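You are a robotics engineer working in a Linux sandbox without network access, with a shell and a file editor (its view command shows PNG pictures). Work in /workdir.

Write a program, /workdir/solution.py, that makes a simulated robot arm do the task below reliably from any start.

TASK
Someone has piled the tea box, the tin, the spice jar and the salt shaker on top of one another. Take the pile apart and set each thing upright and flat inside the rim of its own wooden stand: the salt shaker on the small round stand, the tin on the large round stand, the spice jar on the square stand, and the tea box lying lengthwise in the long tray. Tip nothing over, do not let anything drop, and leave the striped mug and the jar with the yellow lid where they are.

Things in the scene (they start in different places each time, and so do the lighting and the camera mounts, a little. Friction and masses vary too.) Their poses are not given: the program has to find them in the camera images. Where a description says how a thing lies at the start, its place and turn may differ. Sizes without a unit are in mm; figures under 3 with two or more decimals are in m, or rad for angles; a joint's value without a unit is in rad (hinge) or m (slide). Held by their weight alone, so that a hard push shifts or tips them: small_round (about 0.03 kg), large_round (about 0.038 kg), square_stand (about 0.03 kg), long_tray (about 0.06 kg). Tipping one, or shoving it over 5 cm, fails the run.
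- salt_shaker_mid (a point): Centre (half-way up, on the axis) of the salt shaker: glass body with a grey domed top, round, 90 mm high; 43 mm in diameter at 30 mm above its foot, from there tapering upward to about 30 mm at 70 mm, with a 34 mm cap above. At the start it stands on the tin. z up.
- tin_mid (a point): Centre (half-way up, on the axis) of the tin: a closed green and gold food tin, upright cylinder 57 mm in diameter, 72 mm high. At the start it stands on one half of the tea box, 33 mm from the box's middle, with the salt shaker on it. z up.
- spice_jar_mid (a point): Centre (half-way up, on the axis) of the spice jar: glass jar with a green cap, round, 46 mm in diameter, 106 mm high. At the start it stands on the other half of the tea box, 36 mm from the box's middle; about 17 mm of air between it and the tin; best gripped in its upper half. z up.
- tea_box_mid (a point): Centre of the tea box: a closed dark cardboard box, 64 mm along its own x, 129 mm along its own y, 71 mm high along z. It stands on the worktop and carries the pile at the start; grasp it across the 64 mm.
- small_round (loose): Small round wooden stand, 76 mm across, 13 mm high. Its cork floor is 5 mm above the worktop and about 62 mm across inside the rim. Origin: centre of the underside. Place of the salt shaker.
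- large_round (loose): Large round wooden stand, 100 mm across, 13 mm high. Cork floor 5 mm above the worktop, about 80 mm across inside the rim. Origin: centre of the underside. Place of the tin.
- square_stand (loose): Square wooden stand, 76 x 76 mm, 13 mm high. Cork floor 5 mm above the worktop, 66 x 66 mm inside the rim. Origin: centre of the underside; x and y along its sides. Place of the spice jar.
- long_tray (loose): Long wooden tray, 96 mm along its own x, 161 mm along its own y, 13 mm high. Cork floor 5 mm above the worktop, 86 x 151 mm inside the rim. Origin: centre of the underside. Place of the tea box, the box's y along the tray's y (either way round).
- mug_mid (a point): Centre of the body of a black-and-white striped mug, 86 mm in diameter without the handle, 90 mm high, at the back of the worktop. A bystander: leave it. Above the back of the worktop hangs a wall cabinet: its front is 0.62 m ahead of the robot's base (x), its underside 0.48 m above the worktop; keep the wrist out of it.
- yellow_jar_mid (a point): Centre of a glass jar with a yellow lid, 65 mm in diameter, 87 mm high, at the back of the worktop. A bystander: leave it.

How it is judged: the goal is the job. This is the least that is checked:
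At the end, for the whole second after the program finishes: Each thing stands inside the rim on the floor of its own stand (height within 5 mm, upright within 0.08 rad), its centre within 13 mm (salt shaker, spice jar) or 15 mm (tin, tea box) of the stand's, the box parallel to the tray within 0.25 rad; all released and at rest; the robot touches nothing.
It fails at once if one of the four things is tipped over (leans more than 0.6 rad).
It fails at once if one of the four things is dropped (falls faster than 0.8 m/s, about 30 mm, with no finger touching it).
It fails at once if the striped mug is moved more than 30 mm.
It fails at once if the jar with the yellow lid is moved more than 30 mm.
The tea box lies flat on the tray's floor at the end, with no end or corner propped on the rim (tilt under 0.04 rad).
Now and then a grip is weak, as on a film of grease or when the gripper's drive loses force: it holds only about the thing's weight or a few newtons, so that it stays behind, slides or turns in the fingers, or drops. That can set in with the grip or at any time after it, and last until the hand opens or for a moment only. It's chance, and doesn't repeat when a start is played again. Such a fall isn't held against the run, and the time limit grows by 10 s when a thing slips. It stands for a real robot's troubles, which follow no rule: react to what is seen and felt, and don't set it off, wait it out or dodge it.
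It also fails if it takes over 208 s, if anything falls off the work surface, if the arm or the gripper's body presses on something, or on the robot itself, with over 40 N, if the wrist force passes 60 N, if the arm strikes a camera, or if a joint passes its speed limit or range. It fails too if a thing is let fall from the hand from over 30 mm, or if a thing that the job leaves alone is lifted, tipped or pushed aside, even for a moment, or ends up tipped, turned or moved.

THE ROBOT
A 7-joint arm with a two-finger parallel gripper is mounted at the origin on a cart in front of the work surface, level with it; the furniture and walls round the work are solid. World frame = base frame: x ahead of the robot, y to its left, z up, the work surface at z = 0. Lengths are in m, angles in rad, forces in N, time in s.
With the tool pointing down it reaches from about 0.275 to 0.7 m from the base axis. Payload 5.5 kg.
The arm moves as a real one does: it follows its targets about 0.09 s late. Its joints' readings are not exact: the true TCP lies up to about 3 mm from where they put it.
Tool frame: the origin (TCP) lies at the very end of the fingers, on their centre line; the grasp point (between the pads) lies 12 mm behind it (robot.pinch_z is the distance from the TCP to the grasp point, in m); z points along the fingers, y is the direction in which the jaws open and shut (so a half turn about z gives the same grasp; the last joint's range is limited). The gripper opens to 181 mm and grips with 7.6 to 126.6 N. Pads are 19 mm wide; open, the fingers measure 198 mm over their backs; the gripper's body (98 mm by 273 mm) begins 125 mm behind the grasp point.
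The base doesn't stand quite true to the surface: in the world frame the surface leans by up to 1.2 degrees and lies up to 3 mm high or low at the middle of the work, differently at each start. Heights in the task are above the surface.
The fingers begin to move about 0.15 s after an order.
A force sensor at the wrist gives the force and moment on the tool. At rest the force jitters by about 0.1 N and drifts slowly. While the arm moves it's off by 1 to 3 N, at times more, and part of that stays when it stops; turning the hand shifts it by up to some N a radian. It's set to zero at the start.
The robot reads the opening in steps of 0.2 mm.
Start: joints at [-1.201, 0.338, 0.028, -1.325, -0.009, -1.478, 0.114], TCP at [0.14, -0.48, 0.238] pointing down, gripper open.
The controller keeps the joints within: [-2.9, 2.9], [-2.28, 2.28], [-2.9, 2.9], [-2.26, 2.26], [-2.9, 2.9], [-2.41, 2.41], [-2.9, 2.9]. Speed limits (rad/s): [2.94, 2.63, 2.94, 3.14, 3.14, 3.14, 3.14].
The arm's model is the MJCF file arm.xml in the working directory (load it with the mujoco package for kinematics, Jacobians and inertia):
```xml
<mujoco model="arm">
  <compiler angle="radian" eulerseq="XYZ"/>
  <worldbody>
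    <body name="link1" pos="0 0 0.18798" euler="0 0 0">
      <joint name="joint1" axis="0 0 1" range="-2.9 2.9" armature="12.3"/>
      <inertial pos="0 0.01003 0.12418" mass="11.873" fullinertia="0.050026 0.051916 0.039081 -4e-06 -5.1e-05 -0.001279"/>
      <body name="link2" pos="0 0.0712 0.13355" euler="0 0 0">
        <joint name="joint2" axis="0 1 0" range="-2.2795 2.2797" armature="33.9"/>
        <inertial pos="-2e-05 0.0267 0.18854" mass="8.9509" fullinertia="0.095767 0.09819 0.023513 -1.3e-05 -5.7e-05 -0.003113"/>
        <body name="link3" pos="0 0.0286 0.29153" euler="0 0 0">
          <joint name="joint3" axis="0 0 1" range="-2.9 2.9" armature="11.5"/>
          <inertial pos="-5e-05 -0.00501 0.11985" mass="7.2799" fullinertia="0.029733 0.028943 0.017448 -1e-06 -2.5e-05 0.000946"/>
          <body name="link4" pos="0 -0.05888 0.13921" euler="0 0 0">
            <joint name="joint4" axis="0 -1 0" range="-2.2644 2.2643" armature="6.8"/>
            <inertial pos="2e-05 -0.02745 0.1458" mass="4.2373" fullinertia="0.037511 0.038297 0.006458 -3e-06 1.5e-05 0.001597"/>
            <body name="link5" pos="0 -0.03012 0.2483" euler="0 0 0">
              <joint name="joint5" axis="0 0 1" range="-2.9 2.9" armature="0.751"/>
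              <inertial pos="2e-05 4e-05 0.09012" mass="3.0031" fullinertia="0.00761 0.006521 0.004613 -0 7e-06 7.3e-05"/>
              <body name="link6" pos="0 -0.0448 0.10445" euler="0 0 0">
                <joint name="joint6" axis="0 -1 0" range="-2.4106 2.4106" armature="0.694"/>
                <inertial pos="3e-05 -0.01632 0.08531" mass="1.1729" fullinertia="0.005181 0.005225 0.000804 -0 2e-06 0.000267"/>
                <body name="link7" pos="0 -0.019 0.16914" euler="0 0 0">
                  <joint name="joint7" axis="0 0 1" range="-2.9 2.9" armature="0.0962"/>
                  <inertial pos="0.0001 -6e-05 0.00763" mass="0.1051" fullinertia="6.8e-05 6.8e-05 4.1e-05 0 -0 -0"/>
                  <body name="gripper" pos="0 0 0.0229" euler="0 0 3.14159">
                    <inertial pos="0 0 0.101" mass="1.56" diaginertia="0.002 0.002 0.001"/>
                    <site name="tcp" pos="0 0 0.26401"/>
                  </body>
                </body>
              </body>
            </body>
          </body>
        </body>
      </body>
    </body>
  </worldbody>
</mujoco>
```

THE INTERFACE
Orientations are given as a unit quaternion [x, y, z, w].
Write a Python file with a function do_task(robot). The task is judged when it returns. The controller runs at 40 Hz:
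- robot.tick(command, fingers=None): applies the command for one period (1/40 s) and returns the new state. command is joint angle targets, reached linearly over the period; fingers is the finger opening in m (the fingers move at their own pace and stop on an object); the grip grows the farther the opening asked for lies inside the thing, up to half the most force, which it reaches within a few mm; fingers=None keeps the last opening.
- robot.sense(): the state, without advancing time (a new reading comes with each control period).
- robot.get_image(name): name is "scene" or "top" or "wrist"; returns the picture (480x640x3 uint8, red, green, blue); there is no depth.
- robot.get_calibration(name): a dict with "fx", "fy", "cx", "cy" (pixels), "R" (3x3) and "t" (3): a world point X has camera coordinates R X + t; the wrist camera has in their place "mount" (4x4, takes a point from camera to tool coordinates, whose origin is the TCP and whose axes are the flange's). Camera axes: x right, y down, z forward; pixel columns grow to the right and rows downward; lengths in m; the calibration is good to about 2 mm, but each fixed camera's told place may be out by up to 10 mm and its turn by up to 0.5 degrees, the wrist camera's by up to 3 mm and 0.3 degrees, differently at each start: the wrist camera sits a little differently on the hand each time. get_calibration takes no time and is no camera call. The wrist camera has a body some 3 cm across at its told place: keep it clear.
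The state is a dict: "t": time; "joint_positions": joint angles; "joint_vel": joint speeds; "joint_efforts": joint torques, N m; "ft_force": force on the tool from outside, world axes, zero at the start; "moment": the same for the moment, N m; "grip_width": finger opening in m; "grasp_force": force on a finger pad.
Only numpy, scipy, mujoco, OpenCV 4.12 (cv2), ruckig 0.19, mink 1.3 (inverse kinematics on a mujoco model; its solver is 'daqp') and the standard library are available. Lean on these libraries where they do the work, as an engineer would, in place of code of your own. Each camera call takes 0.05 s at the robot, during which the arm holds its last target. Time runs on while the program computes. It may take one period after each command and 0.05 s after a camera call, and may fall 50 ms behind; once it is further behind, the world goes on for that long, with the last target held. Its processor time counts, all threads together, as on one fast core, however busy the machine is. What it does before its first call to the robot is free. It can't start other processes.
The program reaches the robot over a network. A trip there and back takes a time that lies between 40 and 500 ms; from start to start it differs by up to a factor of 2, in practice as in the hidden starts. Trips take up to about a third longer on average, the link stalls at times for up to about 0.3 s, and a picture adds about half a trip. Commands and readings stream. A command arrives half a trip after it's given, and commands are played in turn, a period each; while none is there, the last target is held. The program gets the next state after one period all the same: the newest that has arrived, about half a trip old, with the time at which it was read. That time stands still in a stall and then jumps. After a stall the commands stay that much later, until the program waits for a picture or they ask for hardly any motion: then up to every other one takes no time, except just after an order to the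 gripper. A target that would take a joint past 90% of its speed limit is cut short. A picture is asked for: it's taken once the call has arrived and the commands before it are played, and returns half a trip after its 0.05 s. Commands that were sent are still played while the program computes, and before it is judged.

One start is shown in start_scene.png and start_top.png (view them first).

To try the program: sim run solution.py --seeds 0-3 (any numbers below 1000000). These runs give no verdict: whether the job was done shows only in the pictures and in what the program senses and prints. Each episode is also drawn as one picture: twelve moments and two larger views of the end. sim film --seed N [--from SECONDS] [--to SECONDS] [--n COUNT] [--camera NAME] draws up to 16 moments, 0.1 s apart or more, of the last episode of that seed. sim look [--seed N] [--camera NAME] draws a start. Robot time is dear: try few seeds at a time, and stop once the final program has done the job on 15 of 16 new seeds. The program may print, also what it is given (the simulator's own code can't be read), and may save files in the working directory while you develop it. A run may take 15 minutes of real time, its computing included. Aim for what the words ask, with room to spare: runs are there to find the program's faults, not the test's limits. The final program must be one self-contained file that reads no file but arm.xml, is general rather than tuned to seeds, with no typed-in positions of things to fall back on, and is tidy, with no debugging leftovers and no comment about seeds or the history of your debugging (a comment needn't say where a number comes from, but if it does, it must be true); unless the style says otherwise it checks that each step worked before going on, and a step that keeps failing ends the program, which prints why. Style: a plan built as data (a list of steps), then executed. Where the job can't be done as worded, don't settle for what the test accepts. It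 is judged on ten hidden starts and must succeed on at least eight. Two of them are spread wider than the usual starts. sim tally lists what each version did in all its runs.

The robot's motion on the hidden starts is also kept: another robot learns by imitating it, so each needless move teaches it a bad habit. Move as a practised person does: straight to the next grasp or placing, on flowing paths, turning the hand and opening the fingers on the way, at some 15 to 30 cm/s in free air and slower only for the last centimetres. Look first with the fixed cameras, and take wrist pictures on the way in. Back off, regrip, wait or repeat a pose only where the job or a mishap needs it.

View /workdir/start_scene.png

View /workdir/start_top.png

```bash
cd /workdir; ls -la; cat arm.xml | head -5; sim --help; nproc; python -V
```

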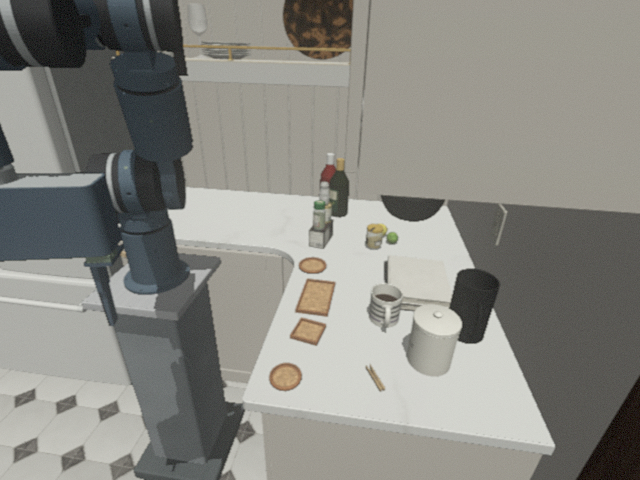

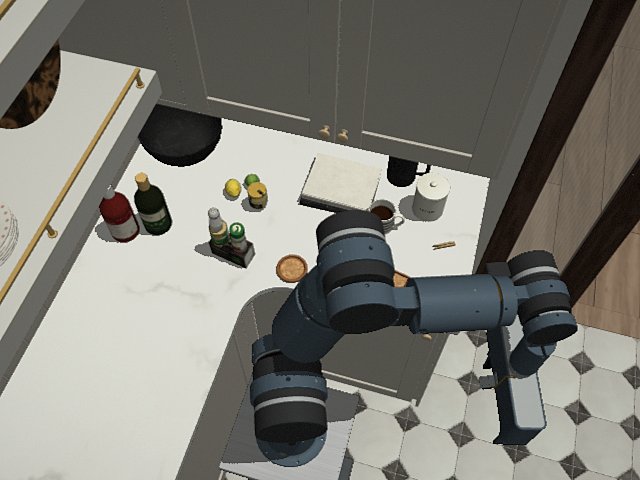

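```text
total 944
drwxr-xr-x  3 agent agent   4096 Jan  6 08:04 .
drwxr-xr-x 23 root  root    4096 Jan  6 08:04 ..
-rw-r--r--  1 agent agent   2426 Jan  1  1970 arm.xml
drwxr-xr-x  2 agent agent   4096 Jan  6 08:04 pics
-rw-r--r--  1 agent agent 477926 Jan  1  1970 start_scene.png
-rw-r--r--  1 agent agent 468617 Jan  1  1970 start_top.png
<mujoco model="arm">
  <compiler angle="radian" eulerseq="XYZ"/>
  <worldbody>
    <body name="link1" pos="0 0 0.18798" euler="0 0 0">
      <joint name="joint1" axis="0 0 1" range="-2.9 2.9" armature="12.3"/>
usage: sim [-h] {run,look,film,tally} ...

positional arguments:
  {run,look,film,tally}

options:
  -h, --help            show this help message and exit
4
Python 3.13.15
```

```bash
cd /workdir; sim run --help; sim look --help; sim film --help; sim tally; ls pics; python -c "import cv2,mink,ruckig,scipy,mujoco;print(mujoco.__version__, scipy.__version__)"; pip list 2>/dev/null
```

```text
usage: sim run [-h] [--seeds SEEDS] [--film] program

positional arguments:
  program

options:
  -h, --help     show this help message and exit
  --seeds SEEDS
  --film
usage: sim look [-h] [--seed SEED] [--camera CAMERA]

options:
  -h, --help       show this help message and exit
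  --seed SEED
  --camera CAMERA
usage: sim film [-h] [--seed SEED] [--from START] [--to STOP] [--n N]
                [--camera CAMERA]

options:
  -h, --help       show this help message and exit
  --seed SEED
  --from START
  --to STOP
  --n N
  --camera CAMERA
no runs yet
3.10.0 1.16.1
```

```bash
cd /workdir; for s in 0 1 2 3; do sim look --seed $s; done; sim look --seed 0 --camera wrist; ls pics
```

```text
picture: /workdir/pics/look_1.png
picture: /workdir/pics/look_2.png
picture: /workdir/pics/look_3.png
picture: /workdir/pics/look_4.png
picture: /workdir/pics/look_5.png
look_1.png
look_2.png
look_3.png
look_4.png
look_5.png
```

View /workdir/pics/look_1.png

View /workdir/pics/look_2.png

View /workdir/pics/look_5.png

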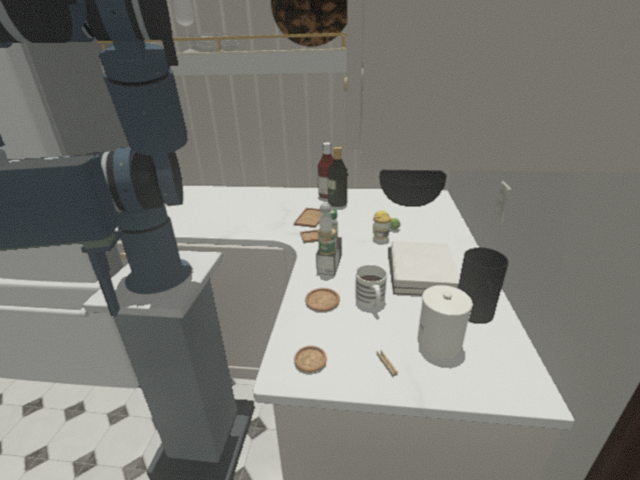

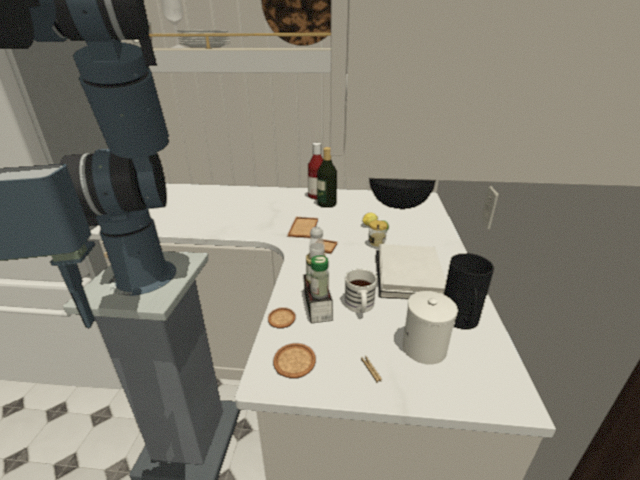

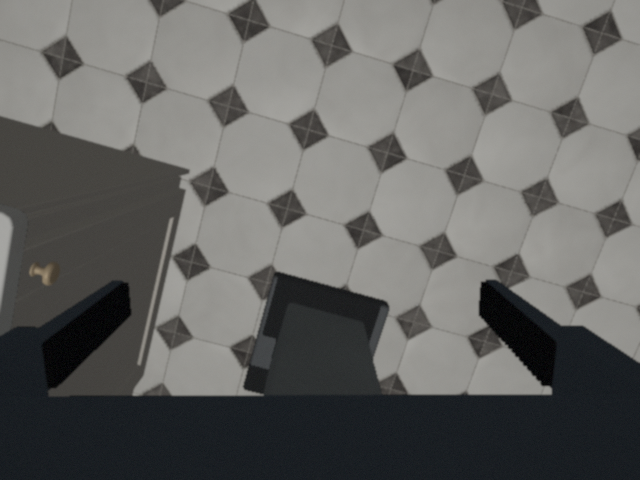

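```bash
cd /workdir; mkdir -p dev looks; for s in $(seq 0 23); do for c in scene top; do p=$(sim look --seed $s --camera $c | awk '{print $2}'); mv $p looks/${c}_$s.png; done; done
cat > dev/mont.py <<E
import cv2,sys,numpy as np
out,cols=sys.argv[1],int(sys.argv[2]); fs=sys.argv[3:]
ims=[cv2.imread(f) for f in fs]
while len(ims)%cols: ims.append(ims[0]*0)
cv2.imwrite(out,np.vstack([np.hstack(ims[i:i+cols]) for i in range(0,len(ims),cols)]))
E
python dev/mont.py dev/m_top.png 3 looks/top_{0..11}.png; python dev/mont.py dev/m_scene.png 3 looks/scene_{0..11}.png
cat > dev/cap0.py <<E
import numpy as np
def do_task(robot):
    np.set_printoptions(precision=4,suppress=True)
    print(robot.sense(), robot.pinch_z, dir(robot))
    for c in ("scene","top","wrist"):
        print(c, robot.get_calibration(c))
        im=robot.get_image(c); print(robot.sense()['t'])
E
sim run dev/cap0.py --seeds 0
```

View /workdir/dev/m_top.png

View /workdir/dev/m_scene.png

```text
seed 0: ran (2.54 s)
  peaks (forces smoothed over 0.04 s; joint_speed as a share of its limit): {'wrist_N': 0.04, 'joint_speed': 0.0}
  printed:
    {'t': 0.0, 'joint_positions': array([-1.2012,  0.3387,  0.0281, -1.3255, -0.0092, -1.4785,  0.1141]), 'joint_vel': array([-0.0037, -0.0015, -0.0029, -0.0001,  0.0016,  0.0059,  0.0005]), 'joint_efforts': array([ -0.4237, -70.5245,  -3.3416,  25.8123,  -1.7591,   0.0542,
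             0.0579]), 'ft_force': array([0., 0., 0.]), 'moment': array([-0.0043, -0.0028, -0.0064]), 'grasp_force': 0.0, 'grip_width': 0.180783} 0.0115 ['MotionError', '__class__', '__delattr__', '__dict__', '__dir__', '__doc__', '__eq__', '__format__', '__ge__', '__getattribute__', '__getstate__', '__gt__', '__hash__', '__init__', '__init_subclass__', '__le__', '__lt__', '__module__', '__ne__', '__new__', '__reduce__', '__reduce_ex__', '__repr__', '__setattr__', '__sizeof__', '__str__', '__subclasshook__', '__weakref__', 'get_calibration', 'get_image', 'pinch_z', 'sense', 'tick']
    scene {'fx': 353.6571259794447, 'fy': 353.6571259794447, 'cx': 321.9899932752891, 'cy': 234.6353928460651, 'R': array([[ 0.9938,  0.1081, -0.0274],
           [ 0.0244, -0.4502, -0.8926],
           [-0.1088,  0.8863, -0.4501]]), 't': array([-0.5257,  0.1465,  1.1485])}
    0.2667
    top {'fx': 656.5765016496213, 'fy': 656.5765016496213, 'cx': 316.2344366994962, 'cy': 240.70767115559565, 'R': array([[ 0.2916, -0.9565, -0.0086],
           [-0.8114, -0.2426, -0.5318],
           [ 0.5066,  0.162 , -0.8468]]), 't': array([-0.0681,  0.545 ,  1.8062])}
    0.7167
    wrist {'fx': 491.18506091179023, 'fy': 491.18506091179023, 'cx': 318.06922596315195, 'cy': 246.9158562535501, 'mount': array([[ 0.0009, -0.9746, -0.224 ,  0.0814],
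           [ 1.    ,  0.0007,  0.0011,  0.0085],
           [-0.0009, -0.224 ,  0.9746, -0.2438],
           [ 0.    ,  0.    ,  0.    ,  1.    ]])}
    1.125
1 run
```

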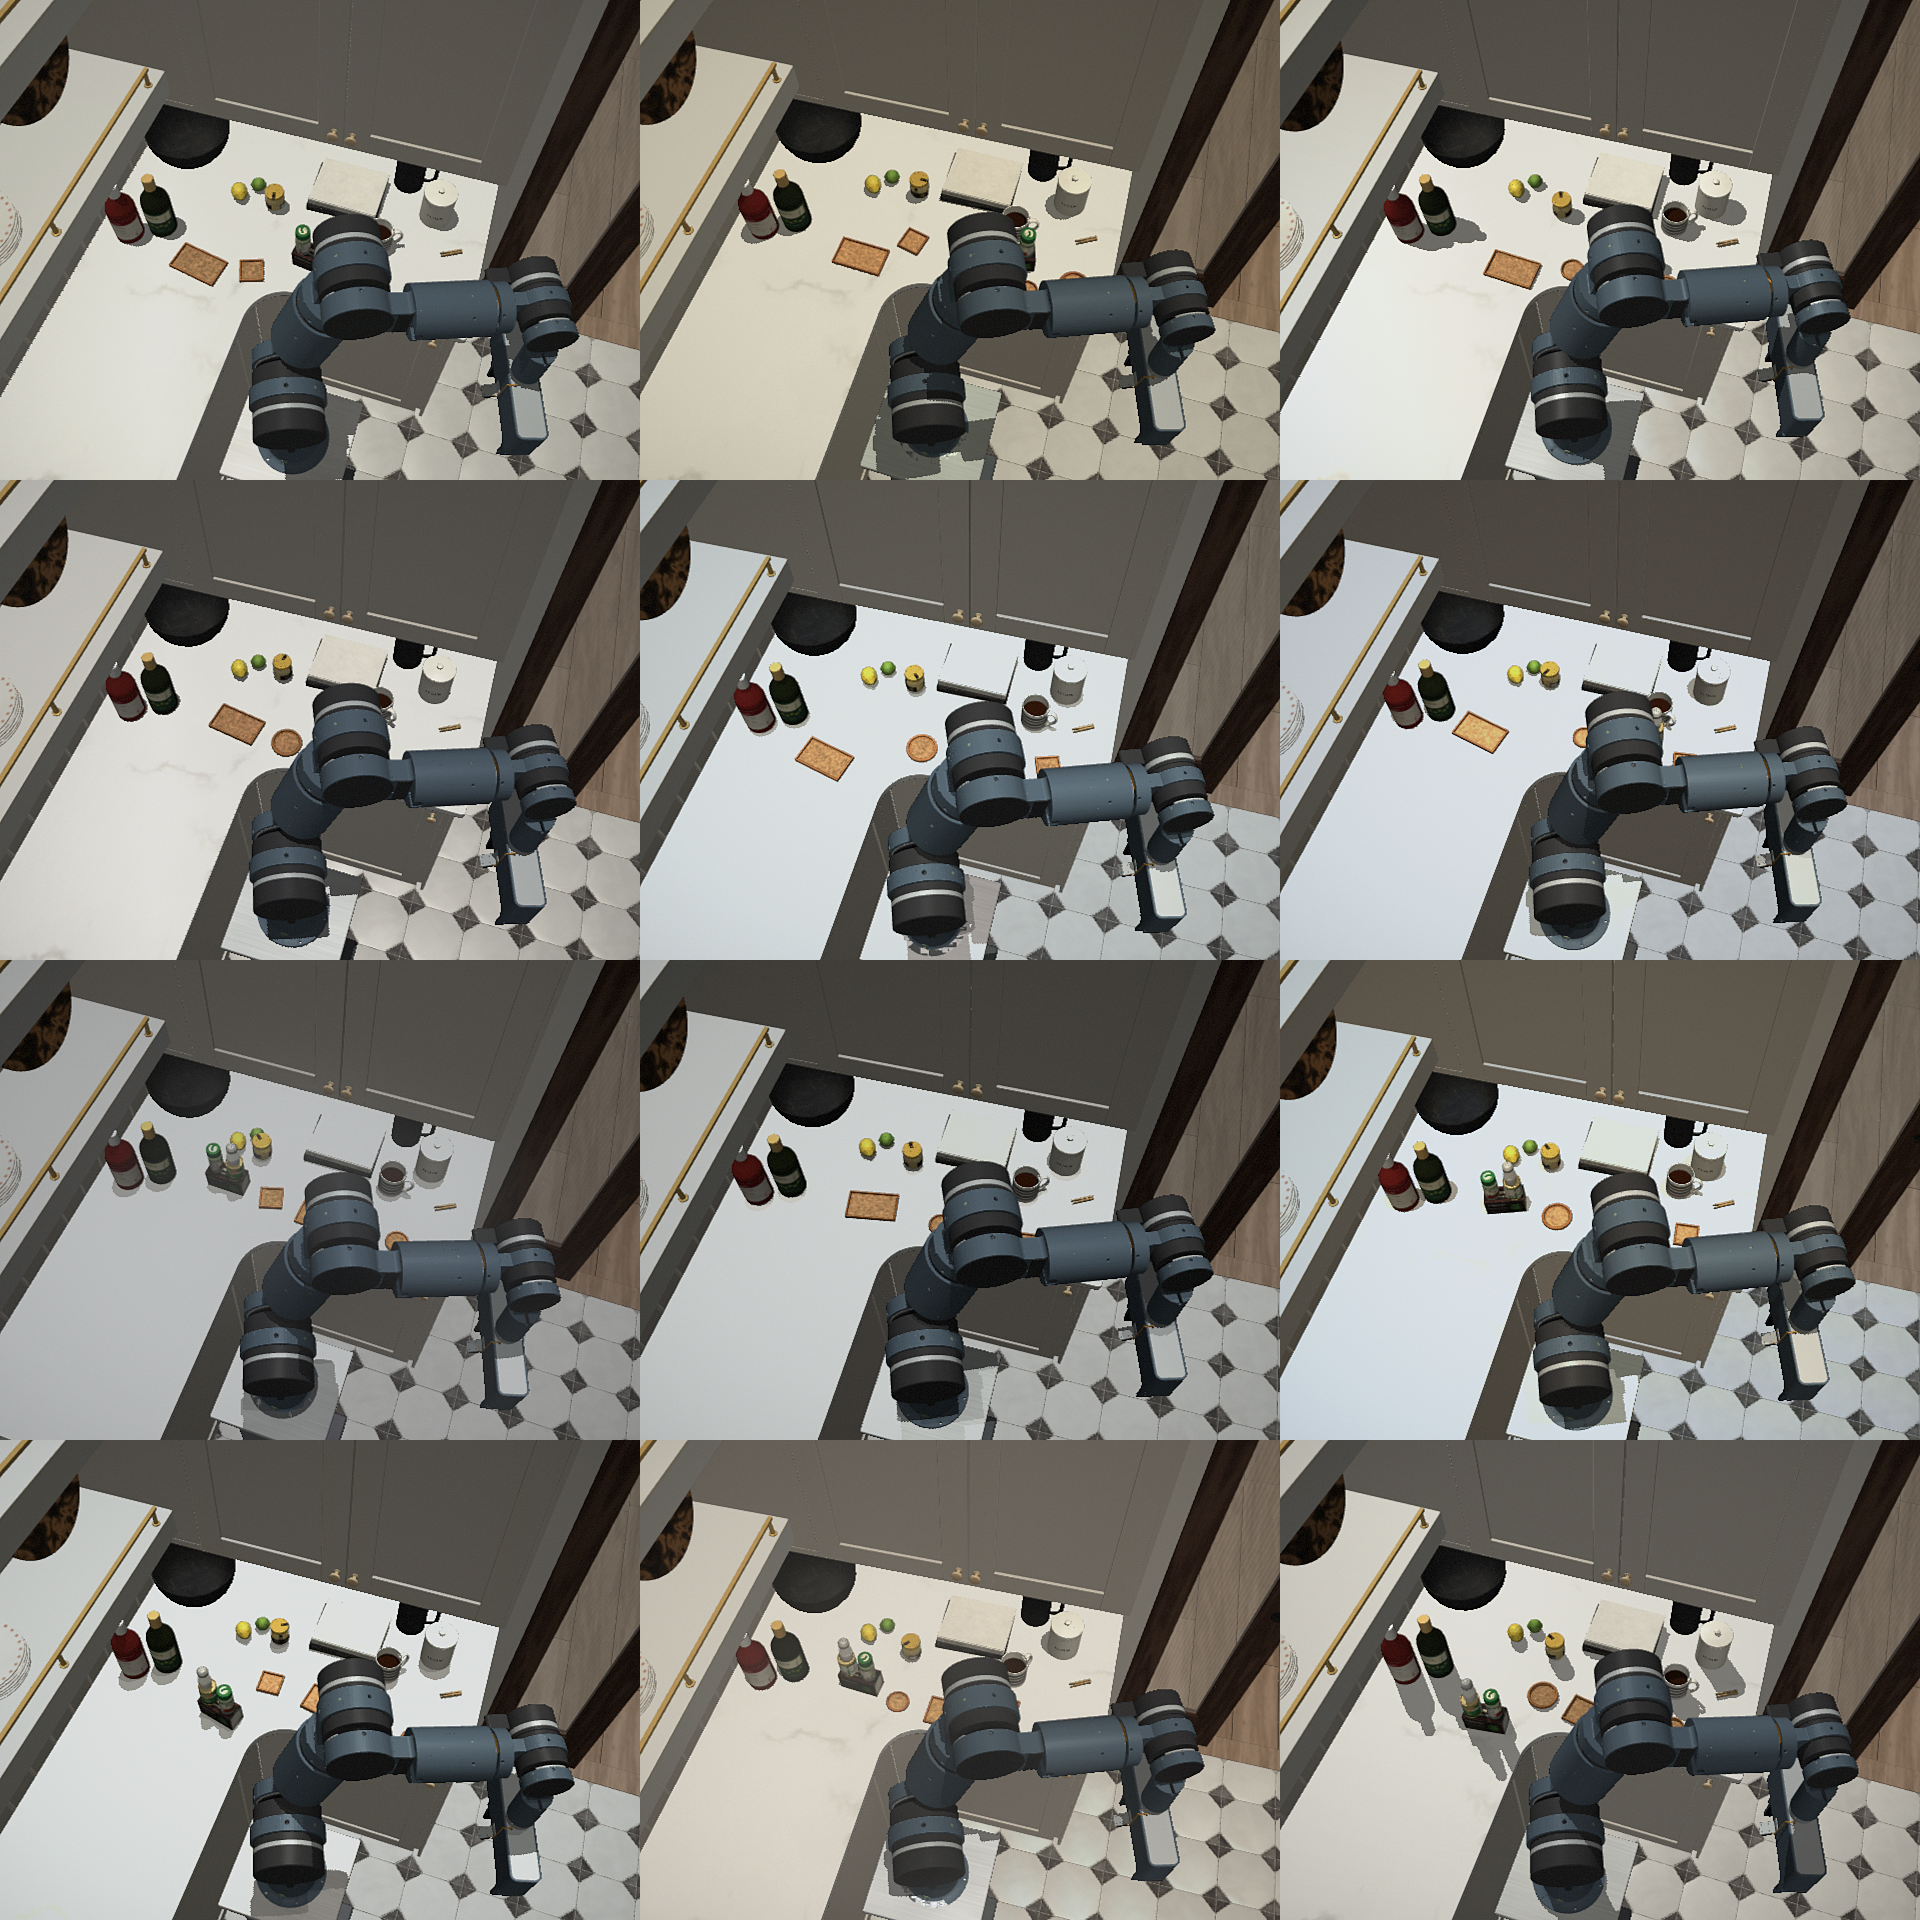

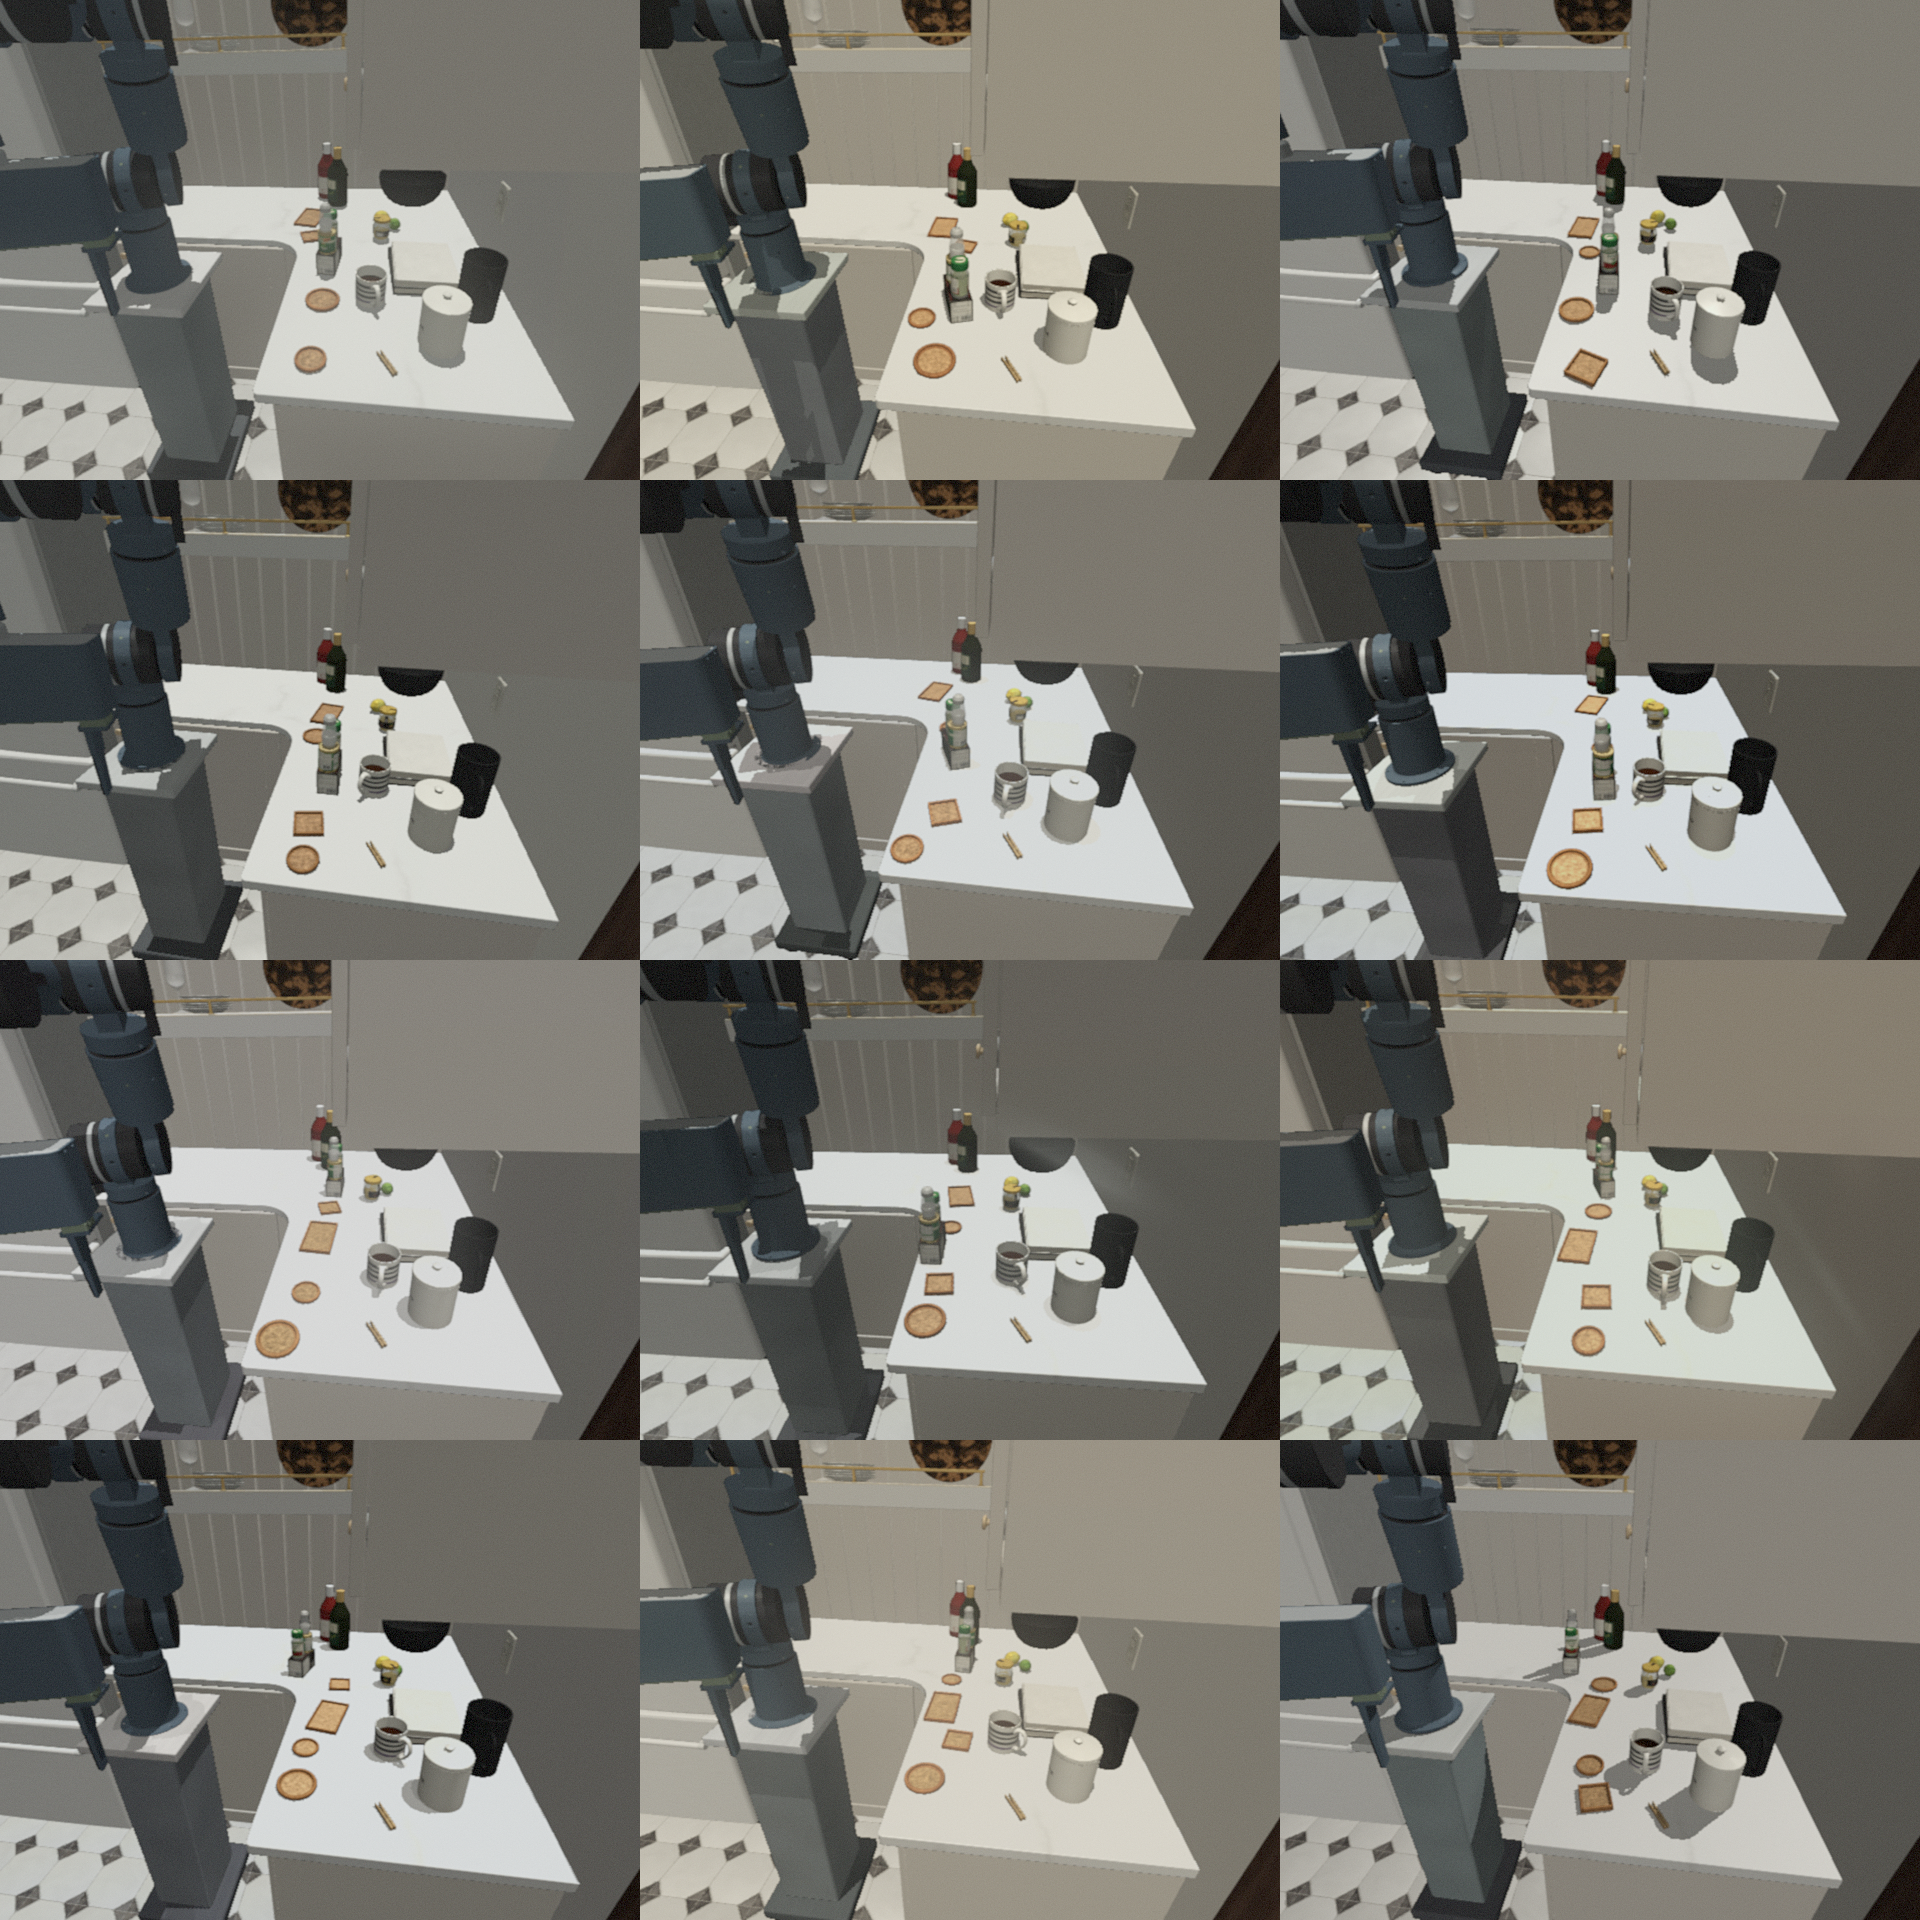

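```bash
cd /workdir; mkdir -p data; cat > dev/cap1.py <<E
import numpy as np, pickle, os, time
def do_task(robot):
    d={}
    for c in ("scene","top"):
        d[c]=(robot.get_image(c),robot.get_calibration(c))
    d['wcal']=robot.get_calibration('wrist')
    n=str(time.time_ns())
    pickle.dump(d,open('/workdir/data/fix_%s.pkl'%n,'wb')); print(n, os.getcwd(), robot.sense()['t'])
E
sim run dev/cap1.py --seeds 0-11 | grep -v -e peaks -e printed; ls data pics
```

```text
seed 0: ran (2.16 s)
    1799222972118304364 /workdir 0.7167
seed 1: ran (2.15 s)
    1799222974938266206 /workdir 0.7417
seed 2: ran (2.27 s)
    1799222975042639062 /workdir 0.8167
seed 3: ran (1.87 s)
    1799222974737882579 /workdir 0.5
seed 4: ran (2.28 s)
    1799222978644618285 /workdir 0.7917
seed 5: ran (2.07 s)
    1799222981834551881 /workdir 0.7
seed 6: ran (2.03 s)
    1799222981878243899 /workdir 0.6333
seed 7: ran (2.19 s)
    1799222982620594332 /workdir 0.7667
seed 8: ran (2.22 s)
    1799222985643689621 /workdir 0.8083
seed 9: ran (1.9 s)
    1799222987854956755 /workdir 0.5333
seed 10: ran (1.95 s)
    1799222987810091572 /workdir 0.5667
seed 11: ran (1.98 s)
    1799222988441976670 /workdir 0.5583
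12 run
data:
fix_1799222972118304364.pkl
fix_1799222974737882579.pkl
fix_1799222974938266206.pkl
fix_1799222975042639062.pkl
fix_1799222978644618285.pkl
fix_1799222981834551881.pkl
fix_1799222981878243899.pkl
fix_1799222982620594332.pkl
fix_1799222985643689621.pkl
fix_1799222987810091572.pkl
fix_1799222987854956755.pkl
fix_1799222988441976670.pkl

pics:
look_1.png
look_2.png
look_3.png
look_4.png
look_5.png
```

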